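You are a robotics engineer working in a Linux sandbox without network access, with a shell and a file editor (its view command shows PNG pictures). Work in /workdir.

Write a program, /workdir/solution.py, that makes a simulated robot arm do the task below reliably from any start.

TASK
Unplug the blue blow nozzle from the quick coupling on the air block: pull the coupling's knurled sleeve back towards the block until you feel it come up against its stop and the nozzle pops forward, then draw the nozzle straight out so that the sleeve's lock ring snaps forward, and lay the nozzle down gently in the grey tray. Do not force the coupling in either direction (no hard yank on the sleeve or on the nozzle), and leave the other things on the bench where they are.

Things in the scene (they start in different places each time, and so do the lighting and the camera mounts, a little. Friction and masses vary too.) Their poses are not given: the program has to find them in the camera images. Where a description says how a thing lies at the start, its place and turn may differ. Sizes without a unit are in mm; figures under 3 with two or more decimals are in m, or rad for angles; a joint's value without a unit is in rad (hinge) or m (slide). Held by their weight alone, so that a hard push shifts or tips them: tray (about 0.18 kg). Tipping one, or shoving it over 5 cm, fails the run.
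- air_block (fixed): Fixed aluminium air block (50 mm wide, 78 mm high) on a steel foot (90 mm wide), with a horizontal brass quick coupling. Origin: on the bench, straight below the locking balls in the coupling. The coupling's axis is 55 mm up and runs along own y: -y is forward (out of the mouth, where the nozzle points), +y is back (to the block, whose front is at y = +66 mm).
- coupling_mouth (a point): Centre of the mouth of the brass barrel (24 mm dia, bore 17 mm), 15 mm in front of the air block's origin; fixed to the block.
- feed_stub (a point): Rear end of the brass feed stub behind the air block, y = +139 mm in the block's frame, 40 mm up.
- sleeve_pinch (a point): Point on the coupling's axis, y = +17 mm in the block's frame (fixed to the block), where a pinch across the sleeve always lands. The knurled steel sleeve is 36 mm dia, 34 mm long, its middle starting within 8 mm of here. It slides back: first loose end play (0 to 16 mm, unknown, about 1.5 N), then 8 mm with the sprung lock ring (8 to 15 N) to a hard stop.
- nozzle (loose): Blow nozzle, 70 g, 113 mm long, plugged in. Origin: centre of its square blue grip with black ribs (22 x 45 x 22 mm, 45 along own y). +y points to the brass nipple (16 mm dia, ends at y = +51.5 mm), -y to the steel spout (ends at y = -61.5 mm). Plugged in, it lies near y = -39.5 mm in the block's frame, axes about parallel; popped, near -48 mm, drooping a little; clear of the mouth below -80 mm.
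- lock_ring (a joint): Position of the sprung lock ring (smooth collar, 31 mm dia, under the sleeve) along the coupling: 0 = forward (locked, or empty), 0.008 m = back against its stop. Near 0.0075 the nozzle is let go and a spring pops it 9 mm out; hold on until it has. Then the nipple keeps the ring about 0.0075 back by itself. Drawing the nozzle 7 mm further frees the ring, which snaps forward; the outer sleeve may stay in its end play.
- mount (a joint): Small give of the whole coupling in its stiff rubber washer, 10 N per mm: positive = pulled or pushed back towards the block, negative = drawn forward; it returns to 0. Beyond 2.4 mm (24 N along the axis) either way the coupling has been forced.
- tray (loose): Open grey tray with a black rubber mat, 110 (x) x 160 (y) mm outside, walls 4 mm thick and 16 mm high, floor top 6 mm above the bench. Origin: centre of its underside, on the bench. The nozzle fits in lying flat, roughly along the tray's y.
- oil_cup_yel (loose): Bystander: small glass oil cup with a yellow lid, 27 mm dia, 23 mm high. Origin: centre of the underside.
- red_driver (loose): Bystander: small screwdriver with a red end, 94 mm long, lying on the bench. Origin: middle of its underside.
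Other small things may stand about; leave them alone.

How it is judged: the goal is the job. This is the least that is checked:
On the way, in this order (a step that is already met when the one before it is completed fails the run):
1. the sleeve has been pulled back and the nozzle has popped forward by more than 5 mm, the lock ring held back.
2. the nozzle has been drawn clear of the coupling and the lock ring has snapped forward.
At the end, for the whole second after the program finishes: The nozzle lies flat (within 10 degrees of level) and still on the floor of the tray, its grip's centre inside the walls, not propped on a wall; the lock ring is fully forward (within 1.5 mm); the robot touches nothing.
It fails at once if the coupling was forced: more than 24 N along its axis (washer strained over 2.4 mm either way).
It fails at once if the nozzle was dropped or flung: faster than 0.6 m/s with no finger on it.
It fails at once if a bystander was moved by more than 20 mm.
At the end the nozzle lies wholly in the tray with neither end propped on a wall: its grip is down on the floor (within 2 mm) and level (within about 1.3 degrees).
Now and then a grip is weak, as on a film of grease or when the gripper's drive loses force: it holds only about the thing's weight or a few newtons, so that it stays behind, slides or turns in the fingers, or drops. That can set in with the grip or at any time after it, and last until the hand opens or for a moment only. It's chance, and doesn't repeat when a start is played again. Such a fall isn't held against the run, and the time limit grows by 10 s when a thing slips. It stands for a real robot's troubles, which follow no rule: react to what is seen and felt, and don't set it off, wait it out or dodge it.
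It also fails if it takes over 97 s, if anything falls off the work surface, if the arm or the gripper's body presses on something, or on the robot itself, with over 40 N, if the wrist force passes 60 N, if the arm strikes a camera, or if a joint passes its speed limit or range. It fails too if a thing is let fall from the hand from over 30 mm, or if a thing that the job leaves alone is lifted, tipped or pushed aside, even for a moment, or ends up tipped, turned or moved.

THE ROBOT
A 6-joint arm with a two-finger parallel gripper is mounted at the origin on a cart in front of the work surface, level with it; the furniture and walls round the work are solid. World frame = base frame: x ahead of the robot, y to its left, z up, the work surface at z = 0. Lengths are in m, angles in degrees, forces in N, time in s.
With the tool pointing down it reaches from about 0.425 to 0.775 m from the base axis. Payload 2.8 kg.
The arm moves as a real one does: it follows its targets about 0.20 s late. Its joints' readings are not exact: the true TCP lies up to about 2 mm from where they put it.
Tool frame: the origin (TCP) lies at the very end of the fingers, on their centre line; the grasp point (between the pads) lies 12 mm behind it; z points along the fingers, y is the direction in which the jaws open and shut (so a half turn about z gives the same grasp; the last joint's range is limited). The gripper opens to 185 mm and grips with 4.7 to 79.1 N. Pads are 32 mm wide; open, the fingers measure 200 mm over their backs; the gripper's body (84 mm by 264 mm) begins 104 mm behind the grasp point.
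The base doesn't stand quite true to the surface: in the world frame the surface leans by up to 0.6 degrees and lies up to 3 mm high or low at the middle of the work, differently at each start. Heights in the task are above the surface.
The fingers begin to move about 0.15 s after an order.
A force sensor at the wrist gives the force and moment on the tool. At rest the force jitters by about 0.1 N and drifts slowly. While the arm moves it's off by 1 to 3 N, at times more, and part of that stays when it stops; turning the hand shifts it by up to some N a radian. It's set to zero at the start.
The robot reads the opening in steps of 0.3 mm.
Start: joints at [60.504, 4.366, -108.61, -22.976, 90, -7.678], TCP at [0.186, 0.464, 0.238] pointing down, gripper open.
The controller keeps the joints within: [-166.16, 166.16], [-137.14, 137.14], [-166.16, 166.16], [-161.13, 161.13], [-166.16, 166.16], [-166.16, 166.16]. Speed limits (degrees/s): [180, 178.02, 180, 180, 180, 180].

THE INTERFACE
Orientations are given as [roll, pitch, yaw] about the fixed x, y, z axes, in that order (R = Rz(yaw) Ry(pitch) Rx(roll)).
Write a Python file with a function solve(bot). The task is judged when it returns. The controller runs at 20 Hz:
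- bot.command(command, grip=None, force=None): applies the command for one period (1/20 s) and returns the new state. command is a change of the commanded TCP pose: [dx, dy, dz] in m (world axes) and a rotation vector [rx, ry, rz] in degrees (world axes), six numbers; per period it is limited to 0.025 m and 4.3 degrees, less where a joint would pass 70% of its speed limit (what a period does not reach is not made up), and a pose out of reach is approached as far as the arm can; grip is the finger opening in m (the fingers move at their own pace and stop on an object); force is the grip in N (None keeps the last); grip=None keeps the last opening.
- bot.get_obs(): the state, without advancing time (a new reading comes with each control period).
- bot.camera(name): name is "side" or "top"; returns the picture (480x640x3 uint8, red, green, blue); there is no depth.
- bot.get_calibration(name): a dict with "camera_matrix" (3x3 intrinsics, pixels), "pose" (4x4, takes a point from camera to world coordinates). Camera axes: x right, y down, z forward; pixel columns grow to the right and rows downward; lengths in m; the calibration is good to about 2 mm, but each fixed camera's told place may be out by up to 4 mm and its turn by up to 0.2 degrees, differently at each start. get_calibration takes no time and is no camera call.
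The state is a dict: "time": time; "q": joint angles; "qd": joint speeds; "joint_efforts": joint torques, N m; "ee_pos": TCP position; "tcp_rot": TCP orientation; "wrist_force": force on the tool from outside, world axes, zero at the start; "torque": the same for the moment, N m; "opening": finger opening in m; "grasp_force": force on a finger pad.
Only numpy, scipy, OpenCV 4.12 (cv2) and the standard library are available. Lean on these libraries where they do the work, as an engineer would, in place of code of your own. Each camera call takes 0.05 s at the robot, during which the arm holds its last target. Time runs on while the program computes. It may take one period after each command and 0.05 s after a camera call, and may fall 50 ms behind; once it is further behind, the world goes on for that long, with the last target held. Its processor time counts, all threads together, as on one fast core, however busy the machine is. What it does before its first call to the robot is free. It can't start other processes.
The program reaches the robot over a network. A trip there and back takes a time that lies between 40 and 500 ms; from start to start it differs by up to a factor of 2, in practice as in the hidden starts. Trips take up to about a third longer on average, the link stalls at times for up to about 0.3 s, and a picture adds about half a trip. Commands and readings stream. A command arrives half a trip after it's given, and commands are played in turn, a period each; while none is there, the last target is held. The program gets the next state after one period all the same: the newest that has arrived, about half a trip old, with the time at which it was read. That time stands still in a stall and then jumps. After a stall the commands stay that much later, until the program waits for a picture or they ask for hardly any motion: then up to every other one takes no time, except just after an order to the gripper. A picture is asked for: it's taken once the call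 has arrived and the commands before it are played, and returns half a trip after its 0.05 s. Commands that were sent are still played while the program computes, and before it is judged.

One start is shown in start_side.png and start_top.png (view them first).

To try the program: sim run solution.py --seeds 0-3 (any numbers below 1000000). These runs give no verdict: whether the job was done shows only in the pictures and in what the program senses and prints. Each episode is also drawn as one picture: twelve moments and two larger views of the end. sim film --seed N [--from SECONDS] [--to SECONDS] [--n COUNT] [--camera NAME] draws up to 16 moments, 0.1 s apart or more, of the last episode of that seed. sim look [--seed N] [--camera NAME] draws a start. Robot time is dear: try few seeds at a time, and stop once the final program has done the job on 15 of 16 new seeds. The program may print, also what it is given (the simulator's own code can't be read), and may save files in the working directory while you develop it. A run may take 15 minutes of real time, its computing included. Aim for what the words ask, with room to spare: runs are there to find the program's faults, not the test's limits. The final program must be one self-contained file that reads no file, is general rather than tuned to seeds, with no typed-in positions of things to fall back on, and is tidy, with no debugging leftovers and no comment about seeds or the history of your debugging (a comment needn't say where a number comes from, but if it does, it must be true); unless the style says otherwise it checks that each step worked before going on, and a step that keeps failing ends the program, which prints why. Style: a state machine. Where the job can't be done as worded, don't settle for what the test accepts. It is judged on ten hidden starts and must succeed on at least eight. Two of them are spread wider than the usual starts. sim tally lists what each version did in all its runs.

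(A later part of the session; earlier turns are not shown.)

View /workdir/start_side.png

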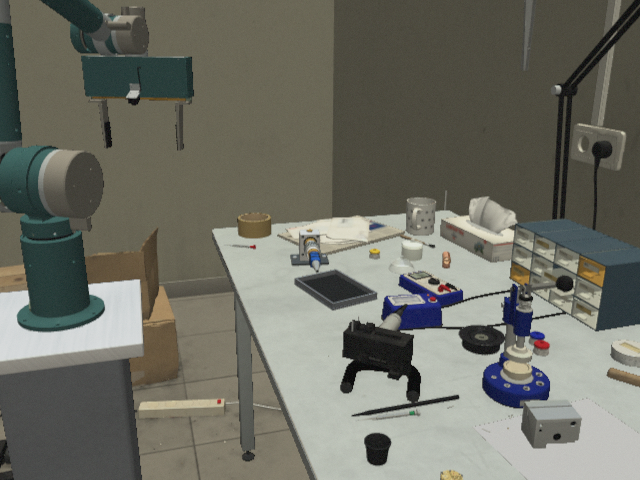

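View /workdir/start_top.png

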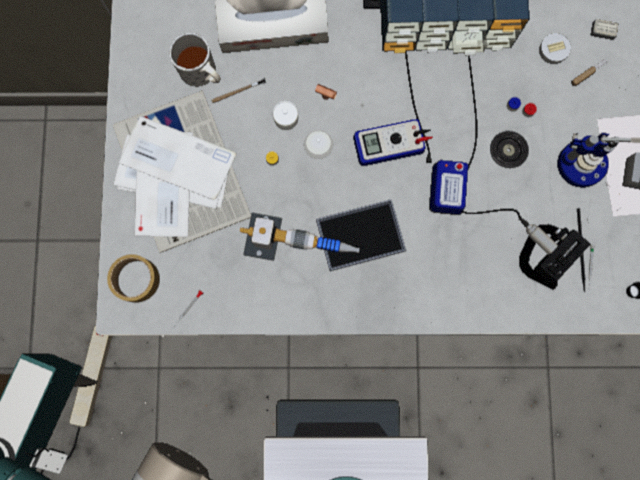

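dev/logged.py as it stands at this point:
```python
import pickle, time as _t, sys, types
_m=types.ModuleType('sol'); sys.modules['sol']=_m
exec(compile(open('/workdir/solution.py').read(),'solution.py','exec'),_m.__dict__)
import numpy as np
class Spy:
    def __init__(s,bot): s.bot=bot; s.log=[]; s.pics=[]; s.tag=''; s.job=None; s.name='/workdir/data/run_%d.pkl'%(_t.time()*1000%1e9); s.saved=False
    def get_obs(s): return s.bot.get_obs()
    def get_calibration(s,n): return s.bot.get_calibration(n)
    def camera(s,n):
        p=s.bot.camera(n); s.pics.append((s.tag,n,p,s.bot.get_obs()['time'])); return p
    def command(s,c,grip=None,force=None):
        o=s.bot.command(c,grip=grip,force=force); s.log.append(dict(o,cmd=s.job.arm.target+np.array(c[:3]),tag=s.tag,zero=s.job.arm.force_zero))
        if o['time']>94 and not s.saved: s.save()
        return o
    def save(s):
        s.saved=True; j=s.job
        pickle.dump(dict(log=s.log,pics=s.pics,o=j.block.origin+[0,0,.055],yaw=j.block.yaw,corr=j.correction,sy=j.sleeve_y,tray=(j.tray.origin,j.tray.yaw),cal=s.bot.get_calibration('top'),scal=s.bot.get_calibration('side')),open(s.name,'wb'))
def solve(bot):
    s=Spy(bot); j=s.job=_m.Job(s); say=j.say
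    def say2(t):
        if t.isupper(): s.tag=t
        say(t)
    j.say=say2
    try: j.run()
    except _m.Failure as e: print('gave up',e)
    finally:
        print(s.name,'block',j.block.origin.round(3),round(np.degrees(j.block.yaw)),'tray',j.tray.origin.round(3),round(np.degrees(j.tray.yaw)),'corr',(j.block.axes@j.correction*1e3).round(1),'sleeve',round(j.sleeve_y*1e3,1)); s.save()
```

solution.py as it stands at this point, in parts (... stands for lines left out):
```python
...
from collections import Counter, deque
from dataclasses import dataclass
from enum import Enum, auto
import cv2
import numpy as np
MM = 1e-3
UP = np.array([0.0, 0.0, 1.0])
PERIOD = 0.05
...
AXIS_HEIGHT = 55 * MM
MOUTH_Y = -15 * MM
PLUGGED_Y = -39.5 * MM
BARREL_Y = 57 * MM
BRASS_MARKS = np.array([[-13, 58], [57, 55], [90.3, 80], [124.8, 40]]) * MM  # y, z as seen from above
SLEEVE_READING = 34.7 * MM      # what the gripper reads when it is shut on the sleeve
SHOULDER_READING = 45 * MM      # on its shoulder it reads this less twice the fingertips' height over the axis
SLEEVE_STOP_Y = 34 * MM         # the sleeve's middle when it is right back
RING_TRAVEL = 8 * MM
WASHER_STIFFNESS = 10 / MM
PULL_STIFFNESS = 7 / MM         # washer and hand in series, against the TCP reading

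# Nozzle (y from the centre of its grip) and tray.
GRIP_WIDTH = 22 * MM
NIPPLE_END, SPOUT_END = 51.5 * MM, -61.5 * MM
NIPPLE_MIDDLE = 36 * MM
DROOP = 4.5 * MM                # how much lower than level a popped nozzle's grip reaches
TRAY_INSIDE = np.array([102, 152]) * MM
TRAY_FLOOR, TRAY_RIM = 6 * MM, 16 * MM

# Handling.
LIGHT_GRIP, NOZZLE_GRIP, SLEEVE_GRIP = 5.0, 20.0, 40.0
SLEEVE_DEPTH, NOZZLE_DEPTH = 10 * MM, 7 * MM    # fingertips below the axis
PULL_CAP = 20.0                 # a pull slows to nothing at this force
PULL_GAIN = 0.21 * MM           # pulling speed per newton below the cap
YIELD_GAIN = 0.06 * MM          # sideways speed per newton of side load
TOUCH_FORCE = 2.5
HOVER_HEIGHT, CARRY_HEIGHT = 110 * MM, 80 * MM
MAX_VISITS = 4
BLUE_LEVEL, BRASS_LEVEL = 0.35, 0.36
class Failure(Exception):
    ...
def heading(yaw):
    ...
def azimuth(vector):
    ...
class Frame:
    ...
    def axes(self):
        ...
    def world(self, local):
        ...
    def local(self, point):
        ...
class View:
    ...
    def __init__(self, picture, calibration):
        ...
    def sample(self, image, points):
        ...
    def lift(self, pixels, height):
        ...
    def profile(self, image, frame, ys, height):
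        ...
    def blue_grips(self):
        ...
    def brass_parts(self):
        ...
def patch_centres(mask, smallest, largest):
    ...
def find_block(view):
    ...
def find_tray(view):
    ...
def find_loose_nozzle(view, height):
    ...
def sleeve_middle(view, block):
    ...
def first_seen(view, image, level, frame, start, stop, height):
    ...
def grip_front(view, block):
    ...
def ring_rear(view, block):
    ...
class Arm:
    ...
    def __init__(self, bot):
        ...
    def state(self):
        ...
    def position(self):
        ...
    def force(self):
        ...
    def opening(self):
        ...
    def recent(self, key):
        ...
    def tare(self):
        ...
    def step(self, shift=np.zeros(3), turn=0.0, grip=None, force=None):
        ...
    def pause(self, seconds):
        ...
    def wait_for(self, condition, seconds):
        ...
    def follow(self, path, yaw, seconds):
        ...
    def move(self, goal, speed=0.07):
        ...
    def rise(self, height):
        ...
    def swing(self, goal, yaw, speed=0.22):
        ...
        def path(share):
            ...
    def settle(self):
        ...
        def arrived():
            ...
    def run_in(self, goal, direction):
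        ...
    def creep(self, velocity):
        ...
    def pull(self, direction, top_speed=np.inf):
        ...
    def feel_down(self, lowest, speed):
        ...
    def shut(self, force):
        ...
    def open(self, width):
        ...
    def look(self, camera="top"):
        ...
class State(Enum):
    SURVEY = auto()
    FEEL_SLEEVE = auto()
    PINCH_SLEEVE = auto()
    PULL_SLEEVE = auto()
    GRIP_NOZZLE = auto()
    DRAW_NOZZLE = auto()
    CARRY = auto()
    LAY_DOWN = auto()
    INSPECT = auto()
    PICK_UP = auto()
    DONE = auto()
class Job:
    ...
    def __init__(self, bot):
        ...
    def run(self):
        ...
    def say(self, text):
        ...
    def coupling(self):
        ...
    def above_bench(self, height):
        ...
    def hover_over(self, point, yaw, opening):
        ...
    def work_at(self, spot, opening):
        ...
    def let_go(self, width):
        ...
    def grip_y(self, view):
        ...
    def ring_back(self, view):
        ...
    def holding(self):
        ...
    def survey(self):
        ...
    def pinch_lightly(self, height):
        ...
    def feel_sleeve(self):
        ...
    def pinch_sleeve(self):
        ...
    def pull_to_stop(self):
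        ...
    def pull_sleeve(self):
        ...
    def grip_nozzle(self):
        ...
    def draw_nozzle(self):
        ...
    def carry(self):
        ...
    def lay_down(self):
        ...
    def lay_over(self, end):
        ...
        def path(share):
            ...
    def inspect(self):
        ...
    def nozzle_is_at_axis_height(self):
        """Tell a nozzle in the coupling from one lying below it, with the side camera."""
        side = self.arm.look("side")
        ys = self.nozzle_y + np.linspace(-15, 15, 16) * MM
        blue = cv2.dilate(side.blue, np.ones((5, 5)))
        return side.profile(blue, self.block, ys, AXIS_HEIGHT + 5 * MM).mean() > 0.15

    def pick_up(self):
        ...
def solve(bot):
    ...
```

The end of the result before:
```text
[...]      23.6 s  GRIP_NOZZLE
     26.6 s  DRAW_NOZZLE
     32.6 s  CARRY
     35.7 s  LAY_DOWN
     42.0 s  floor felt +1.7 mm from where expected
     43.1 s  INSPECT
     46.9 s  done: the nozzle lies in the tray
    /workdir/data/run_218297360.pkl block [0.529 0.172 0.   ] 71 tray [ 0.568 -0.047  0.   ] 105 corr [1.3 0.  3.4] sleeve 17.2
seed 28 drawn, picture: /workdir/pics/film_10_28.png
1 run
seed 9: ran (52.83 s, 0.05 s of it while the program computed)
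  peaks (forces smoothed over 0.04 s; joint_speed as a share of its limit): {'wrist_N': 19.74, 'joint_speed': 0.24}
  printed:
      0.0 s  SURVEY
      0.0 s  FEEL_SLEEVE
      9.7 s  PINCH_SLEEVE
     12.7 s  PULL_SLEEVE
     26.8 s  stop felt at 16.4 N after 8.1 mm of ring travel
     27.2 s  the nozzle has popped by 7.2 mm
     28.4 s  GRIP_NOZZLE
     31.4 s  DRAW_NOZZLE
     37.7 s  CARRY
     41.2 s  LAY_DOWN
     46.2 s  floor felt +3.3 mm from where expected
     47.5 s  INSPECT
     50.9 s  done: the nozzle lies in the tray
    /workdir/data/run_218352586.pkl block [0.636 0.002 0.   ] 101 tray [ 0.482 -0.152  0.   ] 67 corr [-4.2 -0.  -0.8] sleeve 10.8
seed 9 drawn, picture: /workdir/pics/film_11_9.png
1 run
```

```bash
cd /workdir; sed -i 's/^NIPPLE_MIDDLE = 36/NIPPLE_MIDDLE = 38/; s/mean() > 0.15$/mean() > 0.28/; s/^DROOP = 4.5 \* MM /DROOP = 6 * MM   /' solution.py; sim run dev/logged.py --seeds 2-7 | grep -v -E "SURVEY|FEEL_SL|PINCH_SL|drawn"
```

```text
seed 2: ran (54.08 s, 0.05 s of it while the program computed)
  peaks (forces smoothed over 0.04 s; joint_speed as a share of its limit): {'wrist_N': 17.33, 'joint_speed': 0.2}
  printed:
     11.8 s  PULL_SLEEVE
     24.2 s  stop felt at 16.5 N after 8.1 mm of ring travel
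     24.6 s  the nozzle has popped by 7.5 mm
     25.8 s  GRIP_NOZZLE
     29.0 s  DRAW_NOZZLE
     35.3 s  CARRY
     38.8 s  LAY_DOWN
     47.1 s  floor felt -1.4 mm from where expected
     48.2 s  INSPECT
     52.0 s  done: the nozzle lies in the tray
    /workdir/data/run_218424077.pkl block [0.587 0.097 0.   ] 74 tray [ 0.5   -0.161  0.   ] 87 corr [-2.5 -0.   0.2] sleeve 13.2
seed 3: ran (48.73 s)
  peaks (forces smoothed over 0.04 s; joint_speed as a share of its limit): {'wrist_N': 17.04, 'joint_speed': 0.28}
  printed:
     11.6 s  PULL_SLEEVE
     21.9 s  stop felt at 16.2 N after 8.2 mm of ring travel
     22.3 s  the nozzle has popped by 8.0 mm
     23.5 s  GRIP_NOZZLE
     26.5 s  DRAW_NOZZLE
     32.6 s  CARRY
     35.0 s  LAY_DOWN
     42.5 s  floor felt -0.2 mm from where expected
     43.6 s  INSPECT
     46.8 s  done: the nozzle lies in the tray
    /workdir/data/run_218423906.pkl block [0.516 0.062 0.   ] 93 tray [ 0.474 -0.054  0.   ] 87 corr [ 0.6  0.  -2.3] sleeve 21.8
seed 4: ran (50.71 s)
  peaks (forces smoothed over 0.04 s; joint_speed as a share of its limit): {'wrist_N': 17.62, 'joint_speed': 0.22}
  printed:
     12.1 s  PULL_SLEEVE
     21.9 s  stop felt at 16.5 N after 8.1 mm of ring travel
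     22.4 s  the nozzle has popped by 7.8 mm
     23.6 s  GRIP_NOZZLE
     26.8 s  DRAW_NOZZLE
     32.8 s  CARRY
     36.8 s  LAY_DOWN
     43.5 s  floor felt +1.4 mm from where expected
     44.6 s  INSPECT
     48.7 s  done: the nozzle lies in the tray
    /workdir/data/run_218424106.pkl block [0.532 0.129 0.   ] 73 tray [ 0.418 -0.172  0.   ] 87 corr [3.6 0.  3.3] sleeve 22.8
seed 5: ran (56.15 s, 0.06 s of it while the program computed)
  peaks (forces smoothed over 0.04 s; joint_speed as a share of its limit): {'wrist_N': 17.41, 'joint_speed': 0.23}
  printed:
     11.1 s  PULL_SLEEVE
     24.5 s  stop felt at 16.5 N after 8.1 mm of ring travel
     24.9 s  the nozzle has popped by 7.8 mm
     26.1 s  GRIP_NOZZLE
     29.2 s  DRAW_NOZZLE
     35.1 s  CARRY
     39.6 s  LAY_DOWN
     48.6 s  floor felt -2.7 mm from where expected
     49.7 s  INSPECT
     54.0 s  done: the nozzle lies in the tray
    /workdir/data/run_218423990.pkl block [0.525 0.159 0.   ] 81 tray [ 0.435 -0.215  0.   ] 87 corr [0.4 0.  0.5] sleeve 9.8
seed 6: ran (49.99 s)
  peaks (forces smoothed over 0.04 s; joint_speed as a share of its limit): {'wrist_N': 17.17, 'joint_speed': 0.25}
  printed:
     12.4 s  PULL_SLEEVE
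     23.0 s  stop felt at 16.1 N after 8.1 mm of ring travel
     23.4 s  the nozzle has popped by 8.0 mm
     24.7 s  GRIP_NOZZLE
     27.8 s  DRAW_NOZZLE
     33.9 s  CARRY
     36.4 s  LAY_DOWN
     43.4 s  floor felt +0.5 mm from where expected
     44.6 s  INSPECT
     47.8 s  done: the nozzle lies in the tray
    /workdir/data/run_218477423.pkl block [0.514 0.012 0.   ] 85 tray [ 0.446 -0.098  0.   ] 68 corr [-0.1 -0.   3. ] sleeve 20.8
seed 7: ran (51.88 s)
  peaks (forces smoothed over 0.04 s; joint_speed as a share of its limit): {'wrist_N': 17.44, 'joint_speed': 0.23}
  printed:
     11.4 s  PULL_SLEEVE
     21.7 s  stop felt at 16.5 N after 8.2 mm of ring travel
     22.1 s  the nozzle has popped by 7.8 mm
     23.4 s  GRIP_NOZZLE
     26.5 s  DRAW_NOZZLE
     32.7 s  CARRY
     36.1 s  LAY_DOWN
     44.9 s  floor felt -1.8 mm from where expected
     46.0 s  INSPECT
     49.8 s  done: the nozzle lies in the tray
    /workdir/data/run_218479669.pkl block [0.512 0.167 0.   ] 79 tray [ 0.486 -0.105  0.   ] 79 corr [1.7 0.  2.6] sleeve 21.8
6 run
```

```bash
cd /workdir; cat > dev/ends.py <<'E'
import sys;sys.path.insert(0,'.')
from solution import *
import pickle,glob
tiles=[]
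for f in sorted(glob.glob('data/run*'))[-int(sys.argv[1]):]:
    d=pickle.load(open(f,'rb')); L=d['log']
    lay=[l for l in L if l['tag']=='LAY_DOWN']
    fz=np.array([(l['wrist_force']-l['zero'])[2] for l in lay])
    dr=np.array([np.linalg.norm(l['wrist_force']-l['zero']) for l in L if l['tag']=='DRAW_NOZZLE'])
    print(f,'lay',fz[-45::3].round(1),'draw max',dr.max().round(1))
    row=[]
    for p in d['pics'][1:]:
        v=View(p[2],d['cal']); c=(np.r_[d['tray'][0][:2],0.02] if p[0] in('CARRY','INSPECT') else d['o']-.03*heading(d['yaw']))
        r=(c-v.eye)@v.rotation@v.matrix.T; c=(r[:2]/r[2]).astype(int)
        row.append(cv2.resize(p[2][c[1]-45:c[1]+45,c[0]-70:c[0]+70,::-1],None,fx=2.5,fy=2.5,interpolation=cv2.INTER_CUBIC))
    tiles.append(np.hstack((row+[row[0]*0]*5)[:5]))
cv2.imwrite('dev/z.png',np.vstack(tiles))
E
python3 dev/ends.py 8
cat > dev/mkfault.py <<'E'
import sys
body={
'sleeve':'''
    orig=s.command; st={'n':0}
    def cmd(c,grip=None,force=None):
        if s.tag=='PULL_SLEEVE' and st['n']==0 and -j.arm.force@_m.heading(j.block.yaw)>11.5: st['n']=1; grip=0.036
        if s.tag=='DRAW_NOZZLE' and st['n']==1: st['n']=2; grip=0.024
        return orig(c,grip,force)
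    s.command=cmd
''',
'bench':'''
    carry=j.carry; st={'n':0}
    def bad():
        st['n']+=1
        if st['n']>1: return carry()
        a=j.arm; a.rise(.08); p=a.target.copy()-.01*_m.heading(j.block.yaw); a.swing(p,a.yaw-1.1); p[2]=j.above_bench(.022); a.move(p); a.pause(.3); a.open(.04)
        return _m.State.INSPECT
    j.carry=bad
''',
'wall':'''
    carry=j.carry; st={'n':0}
    def bad():
        st['n']+=1
        if st['n']>1: return carry()
        a=j.arm; a.rise(.08); p=j.tray.world([0.005,.042,.08]); a.swing(p,j.tray.yaw+.3); p[2]=j.above_bench(.026); a.move(p); a.pause(.3); a.open(.04)
        return _m.State.INSPECT
    j.carry=bad
''',
'askew':'''
    grip=j.grip_nozzle; carry=j.carry
    def bad():
        a=j.arm; a.rise(.09)
        a.follow(lambda s_,p=a.target.copy():p,a.yaw,.3)
        ax=j.block.axes[0]
        # tip the held nozzle nipple-down against the block's sleeve is not possible here, so force the fallback path
        n=carry(); j.askew=True; return n
    j.carry=bad
'''}[sys.argv[1]]
s=open('dev/logged.py').read().replace("    try: j.run()",body+"    try: j.run()")
open('dev/fault_%s.py'%sys.argv[1],'w').write(s)
E
for k in sleeve bench wall askew; do python3 dev/mkfault.py $k; done
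sim run dev/fault_sleeve.py --seeds 10; sim run dev/fault_bench.py --seeds 15;  sim run dev/fault_wall.py --seeds 12
```

View /workdir/dev/z.png

```text
data/run_218297360.pkl lay [ 0.1  0.1 -0.1 -0.1 -0.1  0.3  1.5  3.1  5.2  6.7  2.5  2.5  2.4  2.8
  2.8] draw max 8.4
data/run_218352586.pkl lay [0.1 0.2 0.4 0.2 0.2 1.6 3.7 6.3 8.1 4.7 4.8 4.7 6.3 6.2 6.8] draw max 9.6
data/run_218423906.pkl lay [ 0.1 -0.   0.1  0.1  0.2  0.2  1.   2.8  4.9  7.3  3.7  4.3  4.2  4.2
  4.2] draw max 4.4
data/run_218423990.pkl lay [0.1 0.1 0.2 0.1 0.2 0.  0.2 2.9 4.7 7.1 4.2 4.2 3.6 1.3 0.2] draw max 5.6
data/run_218424077.pkl lay [ 0.   0.  -0.1  0.1 -0.2 -0.1  0.8  2.5  4.5  7.   3.9  3.8  3.5  2.1
  0.7] draw max 4.8
data/run_218424106.pkl lay [0.3 0.3 0.2 0.2 0.1 1.  3.  5.3 7.6 3.4 3.6 3.9 4.  4.6 5.2] draw max 7.1
data/run_218477423.pkl lay [-0.1 -0.2 -0.1 -0.2 -0.1  0.   0.8  3.1  5.3  5.3  8.8  4.6  3.3  3.2
  3.9] draw max 4.3
data/run_218479669.pkl lay [-0.2 -0.1 -0.2 -0.2 -0.1  0.1  0.9  2.7  4.4  7.   4.3  4.1  3.6  0.8
 -0.1] draw max 6.8
seed 10: ran (58.04 s)
  peaks (forces smoothed over 0.04 s; joint_speed as a share of its limit): {'wrist_N': 12.49, 'joint_speed': 0.23}
  printed:
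      0.0 s  SURVEY
      0.0 s  FEEL_SLEEVE
      8.9 s  PINCH_SLEEVE
     11.8 s  PULL_SLEEVE
     19.3 s  the fingers slip on the sleeve
     20.0 s  INSPECT
     22.3 s  GRIP_NOZZLE
     27.8 s  DRAW_NOZZLE
     31.4 s  the ring is still back: the nozzle has stayed behind
     32.4 s  GRIP_NOZZLE
     34.8 s  DRAW_NOZZLE
     40.7 s  CARRY
     43.9 s  LAY_DOWN
     51.2 s  floor felt +0.2 mm from where expected
     52.3 s  INSPECT
     56.1 s  done: the nozzle lies in the tray
    /workdir/data/run_218566680.pkl block [0.495 0.041 0.   ] 76 tray [ 0.42  -0.198  0.   ] 93 corr [0.4 0.  2.3] sleeve 31.2
seed 10 drawn, picture: /workdir/pics/film_18_10.png
1 run
seed 15: ran (79.05 s, 0.05 s of it while the program computed)
  peaks (forces smoothed over 0.04 s; joint_speed as a share of its limit): {'wrist_N': 17.71, 'joint_speed': 0.5}
  printed:
      0.0 s  SURVEY
      0.0 s  FEEL_SLEEVE
      9.7 s  PINCH_SLEEVE
     12.9 s  PULL_SLEEVE
     24.1 s  stop felt at 16.4 N after 8.1 mm of ring travel
     24.5 s  the nozzle has popped by 8.1 mm
     25.9 s  GRIP_NOZZLE
     29.3 s  DRAW_NOZZLE
     35.8 s  CARRY
     39.6 s  INSPECT
     42.7 s  the nozzle does not lie clear of the walls in the tray
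     42.7 s  PICK_UP
     58.2 s  CARRY
     63.1 s  LAY_DOWN
     71.6 s  floor felt -1.0 mm from where expected
     72.6 s  INSPECT
     76.8 s  done: the nozzle lies in the tray
    /workdir/data/run_218626436.pkl block [0.584 0.128 0.   ] 72 tray [ 0.446 -0.195  0.   ] 92 corr [ 0.4  0.  -1.5] sleeve 16.2
seed 15 drawn, picture: /workdir/pics/film_19_15.png
1 run
seed 12: ran (68.43 s, 0.05 s of it while the program computed)
  peaks (forces smoothed over 0.04 s; joint_speed as a share of its limit): {'wrist_N': 18.13, 'joint_speed': 0.24}
  printed:
      0.0 s  SURVEY
      0.0 s  FEEL_SLEEVE
      9.2 s  PINCH_SLEEVE
     12.3 s  PULL_SLEEVE
     21.0 s  stop felt at 16.5 N after 8.1 mm of ring travel
     21.4 s  the nozzle has popped by 7.5 mm
     22.9 s  GRIP_NOZZLE
     26.4 s  DRAW_NOZZLE
     33.3 s  CARRY
     36.1 s  INSPECT
     39.6 s  the nozzle does not lie clear of the walls in the tray
     39.6 s  PICK_UP
     52.3 s  CARRY
     55.6 s  LAY_DOWN
     61.2 s  floor felt +3.2 mm from where expected
     62.3 s  INSPECT
     66.1 s  done: the nozzle lies in the tray
    /workdir/data/run_218706513.pkl block [0.458 0.109 0.   ] 77 tray [ 0.513 -0.12   0.   ] 71 corr [1.2 0.  0.8] sleeve 23.8
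seed 12 drawn, picture: /workdir/pics/film_20_12.png
1 run
```

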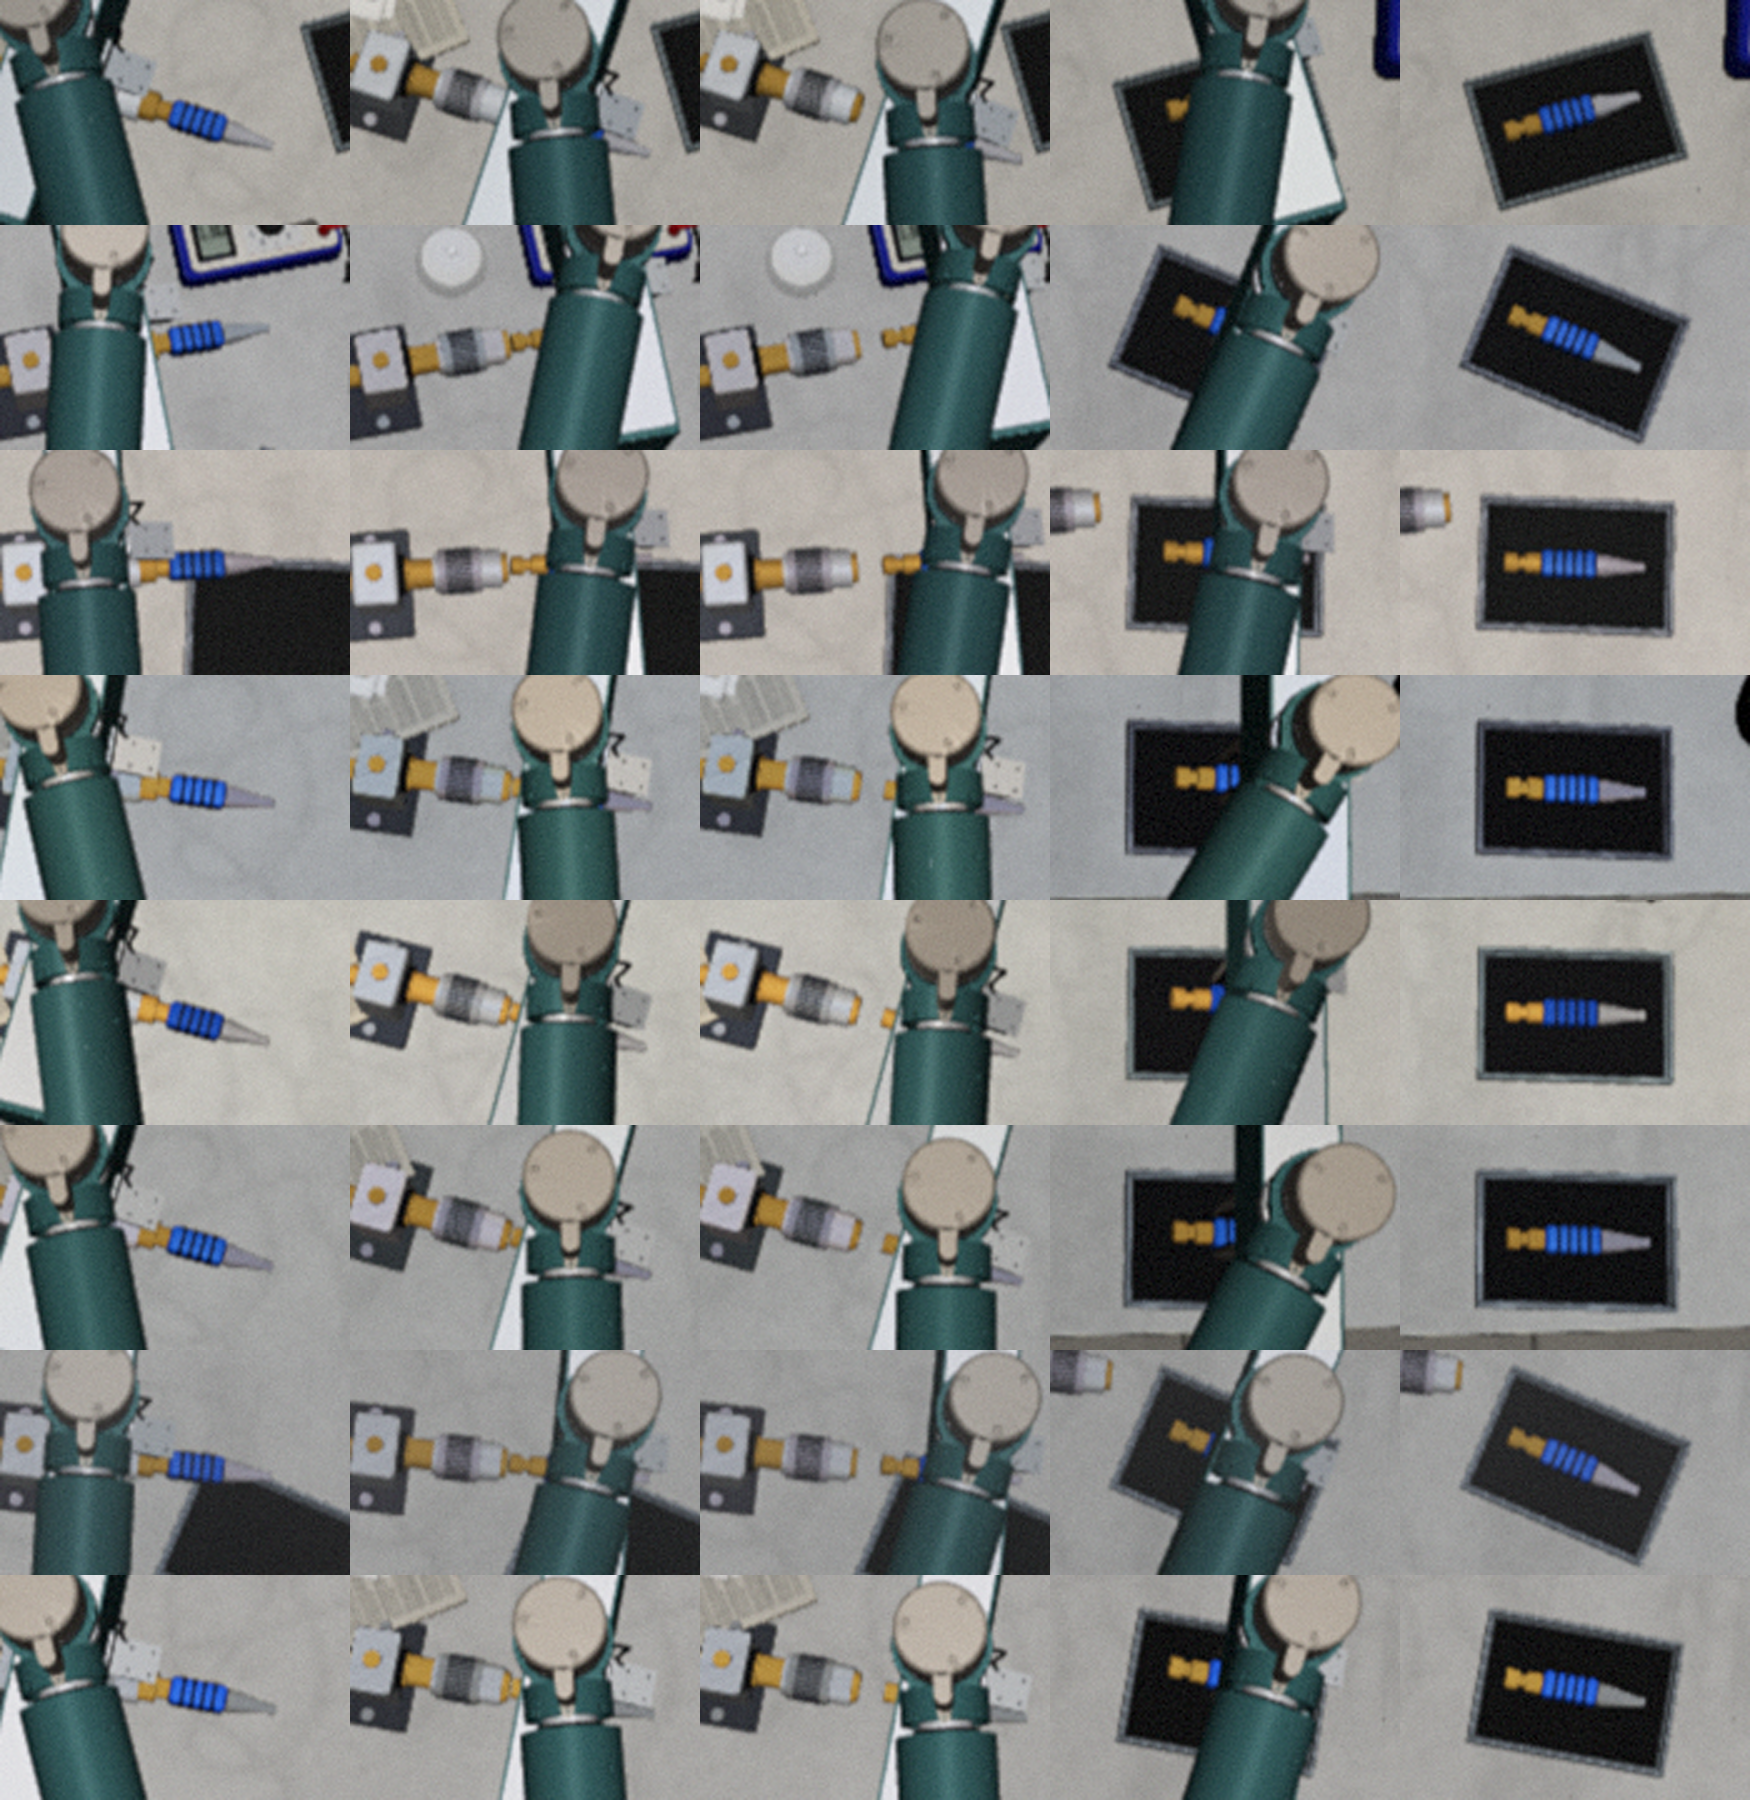

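```bash
cd /workdir; python3 - <<'E'
import pickle,glob,numpy as np
for f in sorted(glob.glob('data/run*')):
    d=pickle.load(open(f,'rb')); L=d['log']; y=d['yaw']; w=np.array([np.sin(y),-np.cos(y),0])
    g=[l for l in L if l['tag']=='GRIP_NOZZLE' and l['opening']>.05][-10:]
    i=[k for k,l in enumerate(L) if l['tag']=='CARRY'][0]
    c=L[i:i+4]
    m=lambda S,k:np.mean([l[k] for l in S],0)
    print(f,'com mm',round(-(m(c,'torque')-m(g,'torque'))@w/.69*1e3,1),'w',(m(c,'wrist_force')-m(g,'wrist_force'))[2].round(2))
E
python3 - <<'E'
s=open('/workdir/dev/logged.py').read()
body='''
    a=j.arm; shut=a.shut; carry=j.carry; st={'n':0}; ANG=%d
    def tilt(deg):
        w=j.block.axes[0]
        for d in np.diff((1-np.cos(np.linspace(0,np.pi,50)))/2)*deg: bot.command([0,0,0,*(w*d)])
        a.pause(1.2)
    def shut2(f):
        if s.tag=='GRIP_NOZZLE' and st['n']==0: st['n']=1; tilt(ANG)
        shut(f)
    def carry2():
        if st['n']==1: st['n']=2; a.rise(j.above_bench(.08)); tilt(-ANG)
        return carry()
    a.shut=shut2; j.carry=carry2
'''
open('/workdir/dev/fault_askew.py','w').write(s.replace("    try: j.run()",body%55+"    try: j.run()"))
E
sim run dev/fault_askew.py --seeds 20
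```

View /workdir/pics/film_20_12.png

```text
data/run_217770005.pkl com mm -3.2 w -0.66
data/run_217770377.pkl com mm -9.9 w -0.58
data/run_218297360.pkl com mm -2.1 w -0.76
data/run_218352586.pkl com mm -4.0 w -1.08
data/run_218423906.pkl com mm 1.7 w -0.8
data/run_218423990.pkl com mm -6.0 w -0.62
data/run_218424077.pkl com mm -9.5 w -0.8
data/run_218424106.pkl com mm 4.1 w -1.05
data/run_218477423.pkl com mm -7.7 w -0.55
data/run_218479669.pkl com mm -3.5 w -0.81
data/run_218566680.pkl com mm -1.9 w -0.96
data/run_218626436.pkl com mm -9.1 w -0.81
data/run_218706513.pkl com mm -1.9 w -0.83
seed 20: ran (53.87 s)
  peaks (forces smoothed over 0.04 s; joint_speed as a share of its limit): {'wrist_N': 16.93, 'joint_speed': 0.28}
  printed:
      0.0 s  SURVEY
      0.0 s  FEEL_SLEEVE
      8.6 s  PINCH_SLEEVE
     11.4 s  PULL_SLEEVE
     21.8 s  stop felt at 15.9 N after 8.1 mm of ring travel
     22.2 s  the nozzle has popped by 7.7 mm
     23.4 s  GRIP_NOZZLE
     30.4 s  DRAW_NOZZLE
     36.5 s  CARRY
     42.8 s  the nozzle is not seen to sit level in the fingers
     43.1 s  LAY_DOWN
     48.4 s  INSPECT
     52.0 s  done: the nozzle lies in the tray
    /workdir/data/run_218824730.pkl block [0.507 0.108 0.   ] 91 tray [ 0.5   -0.075  0.   ] 81 corr [2.3 0.  0.6] sleeve 21.2
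seed 20 drawn, picture: /workdir/pics/film_21_20.png
1 run
```

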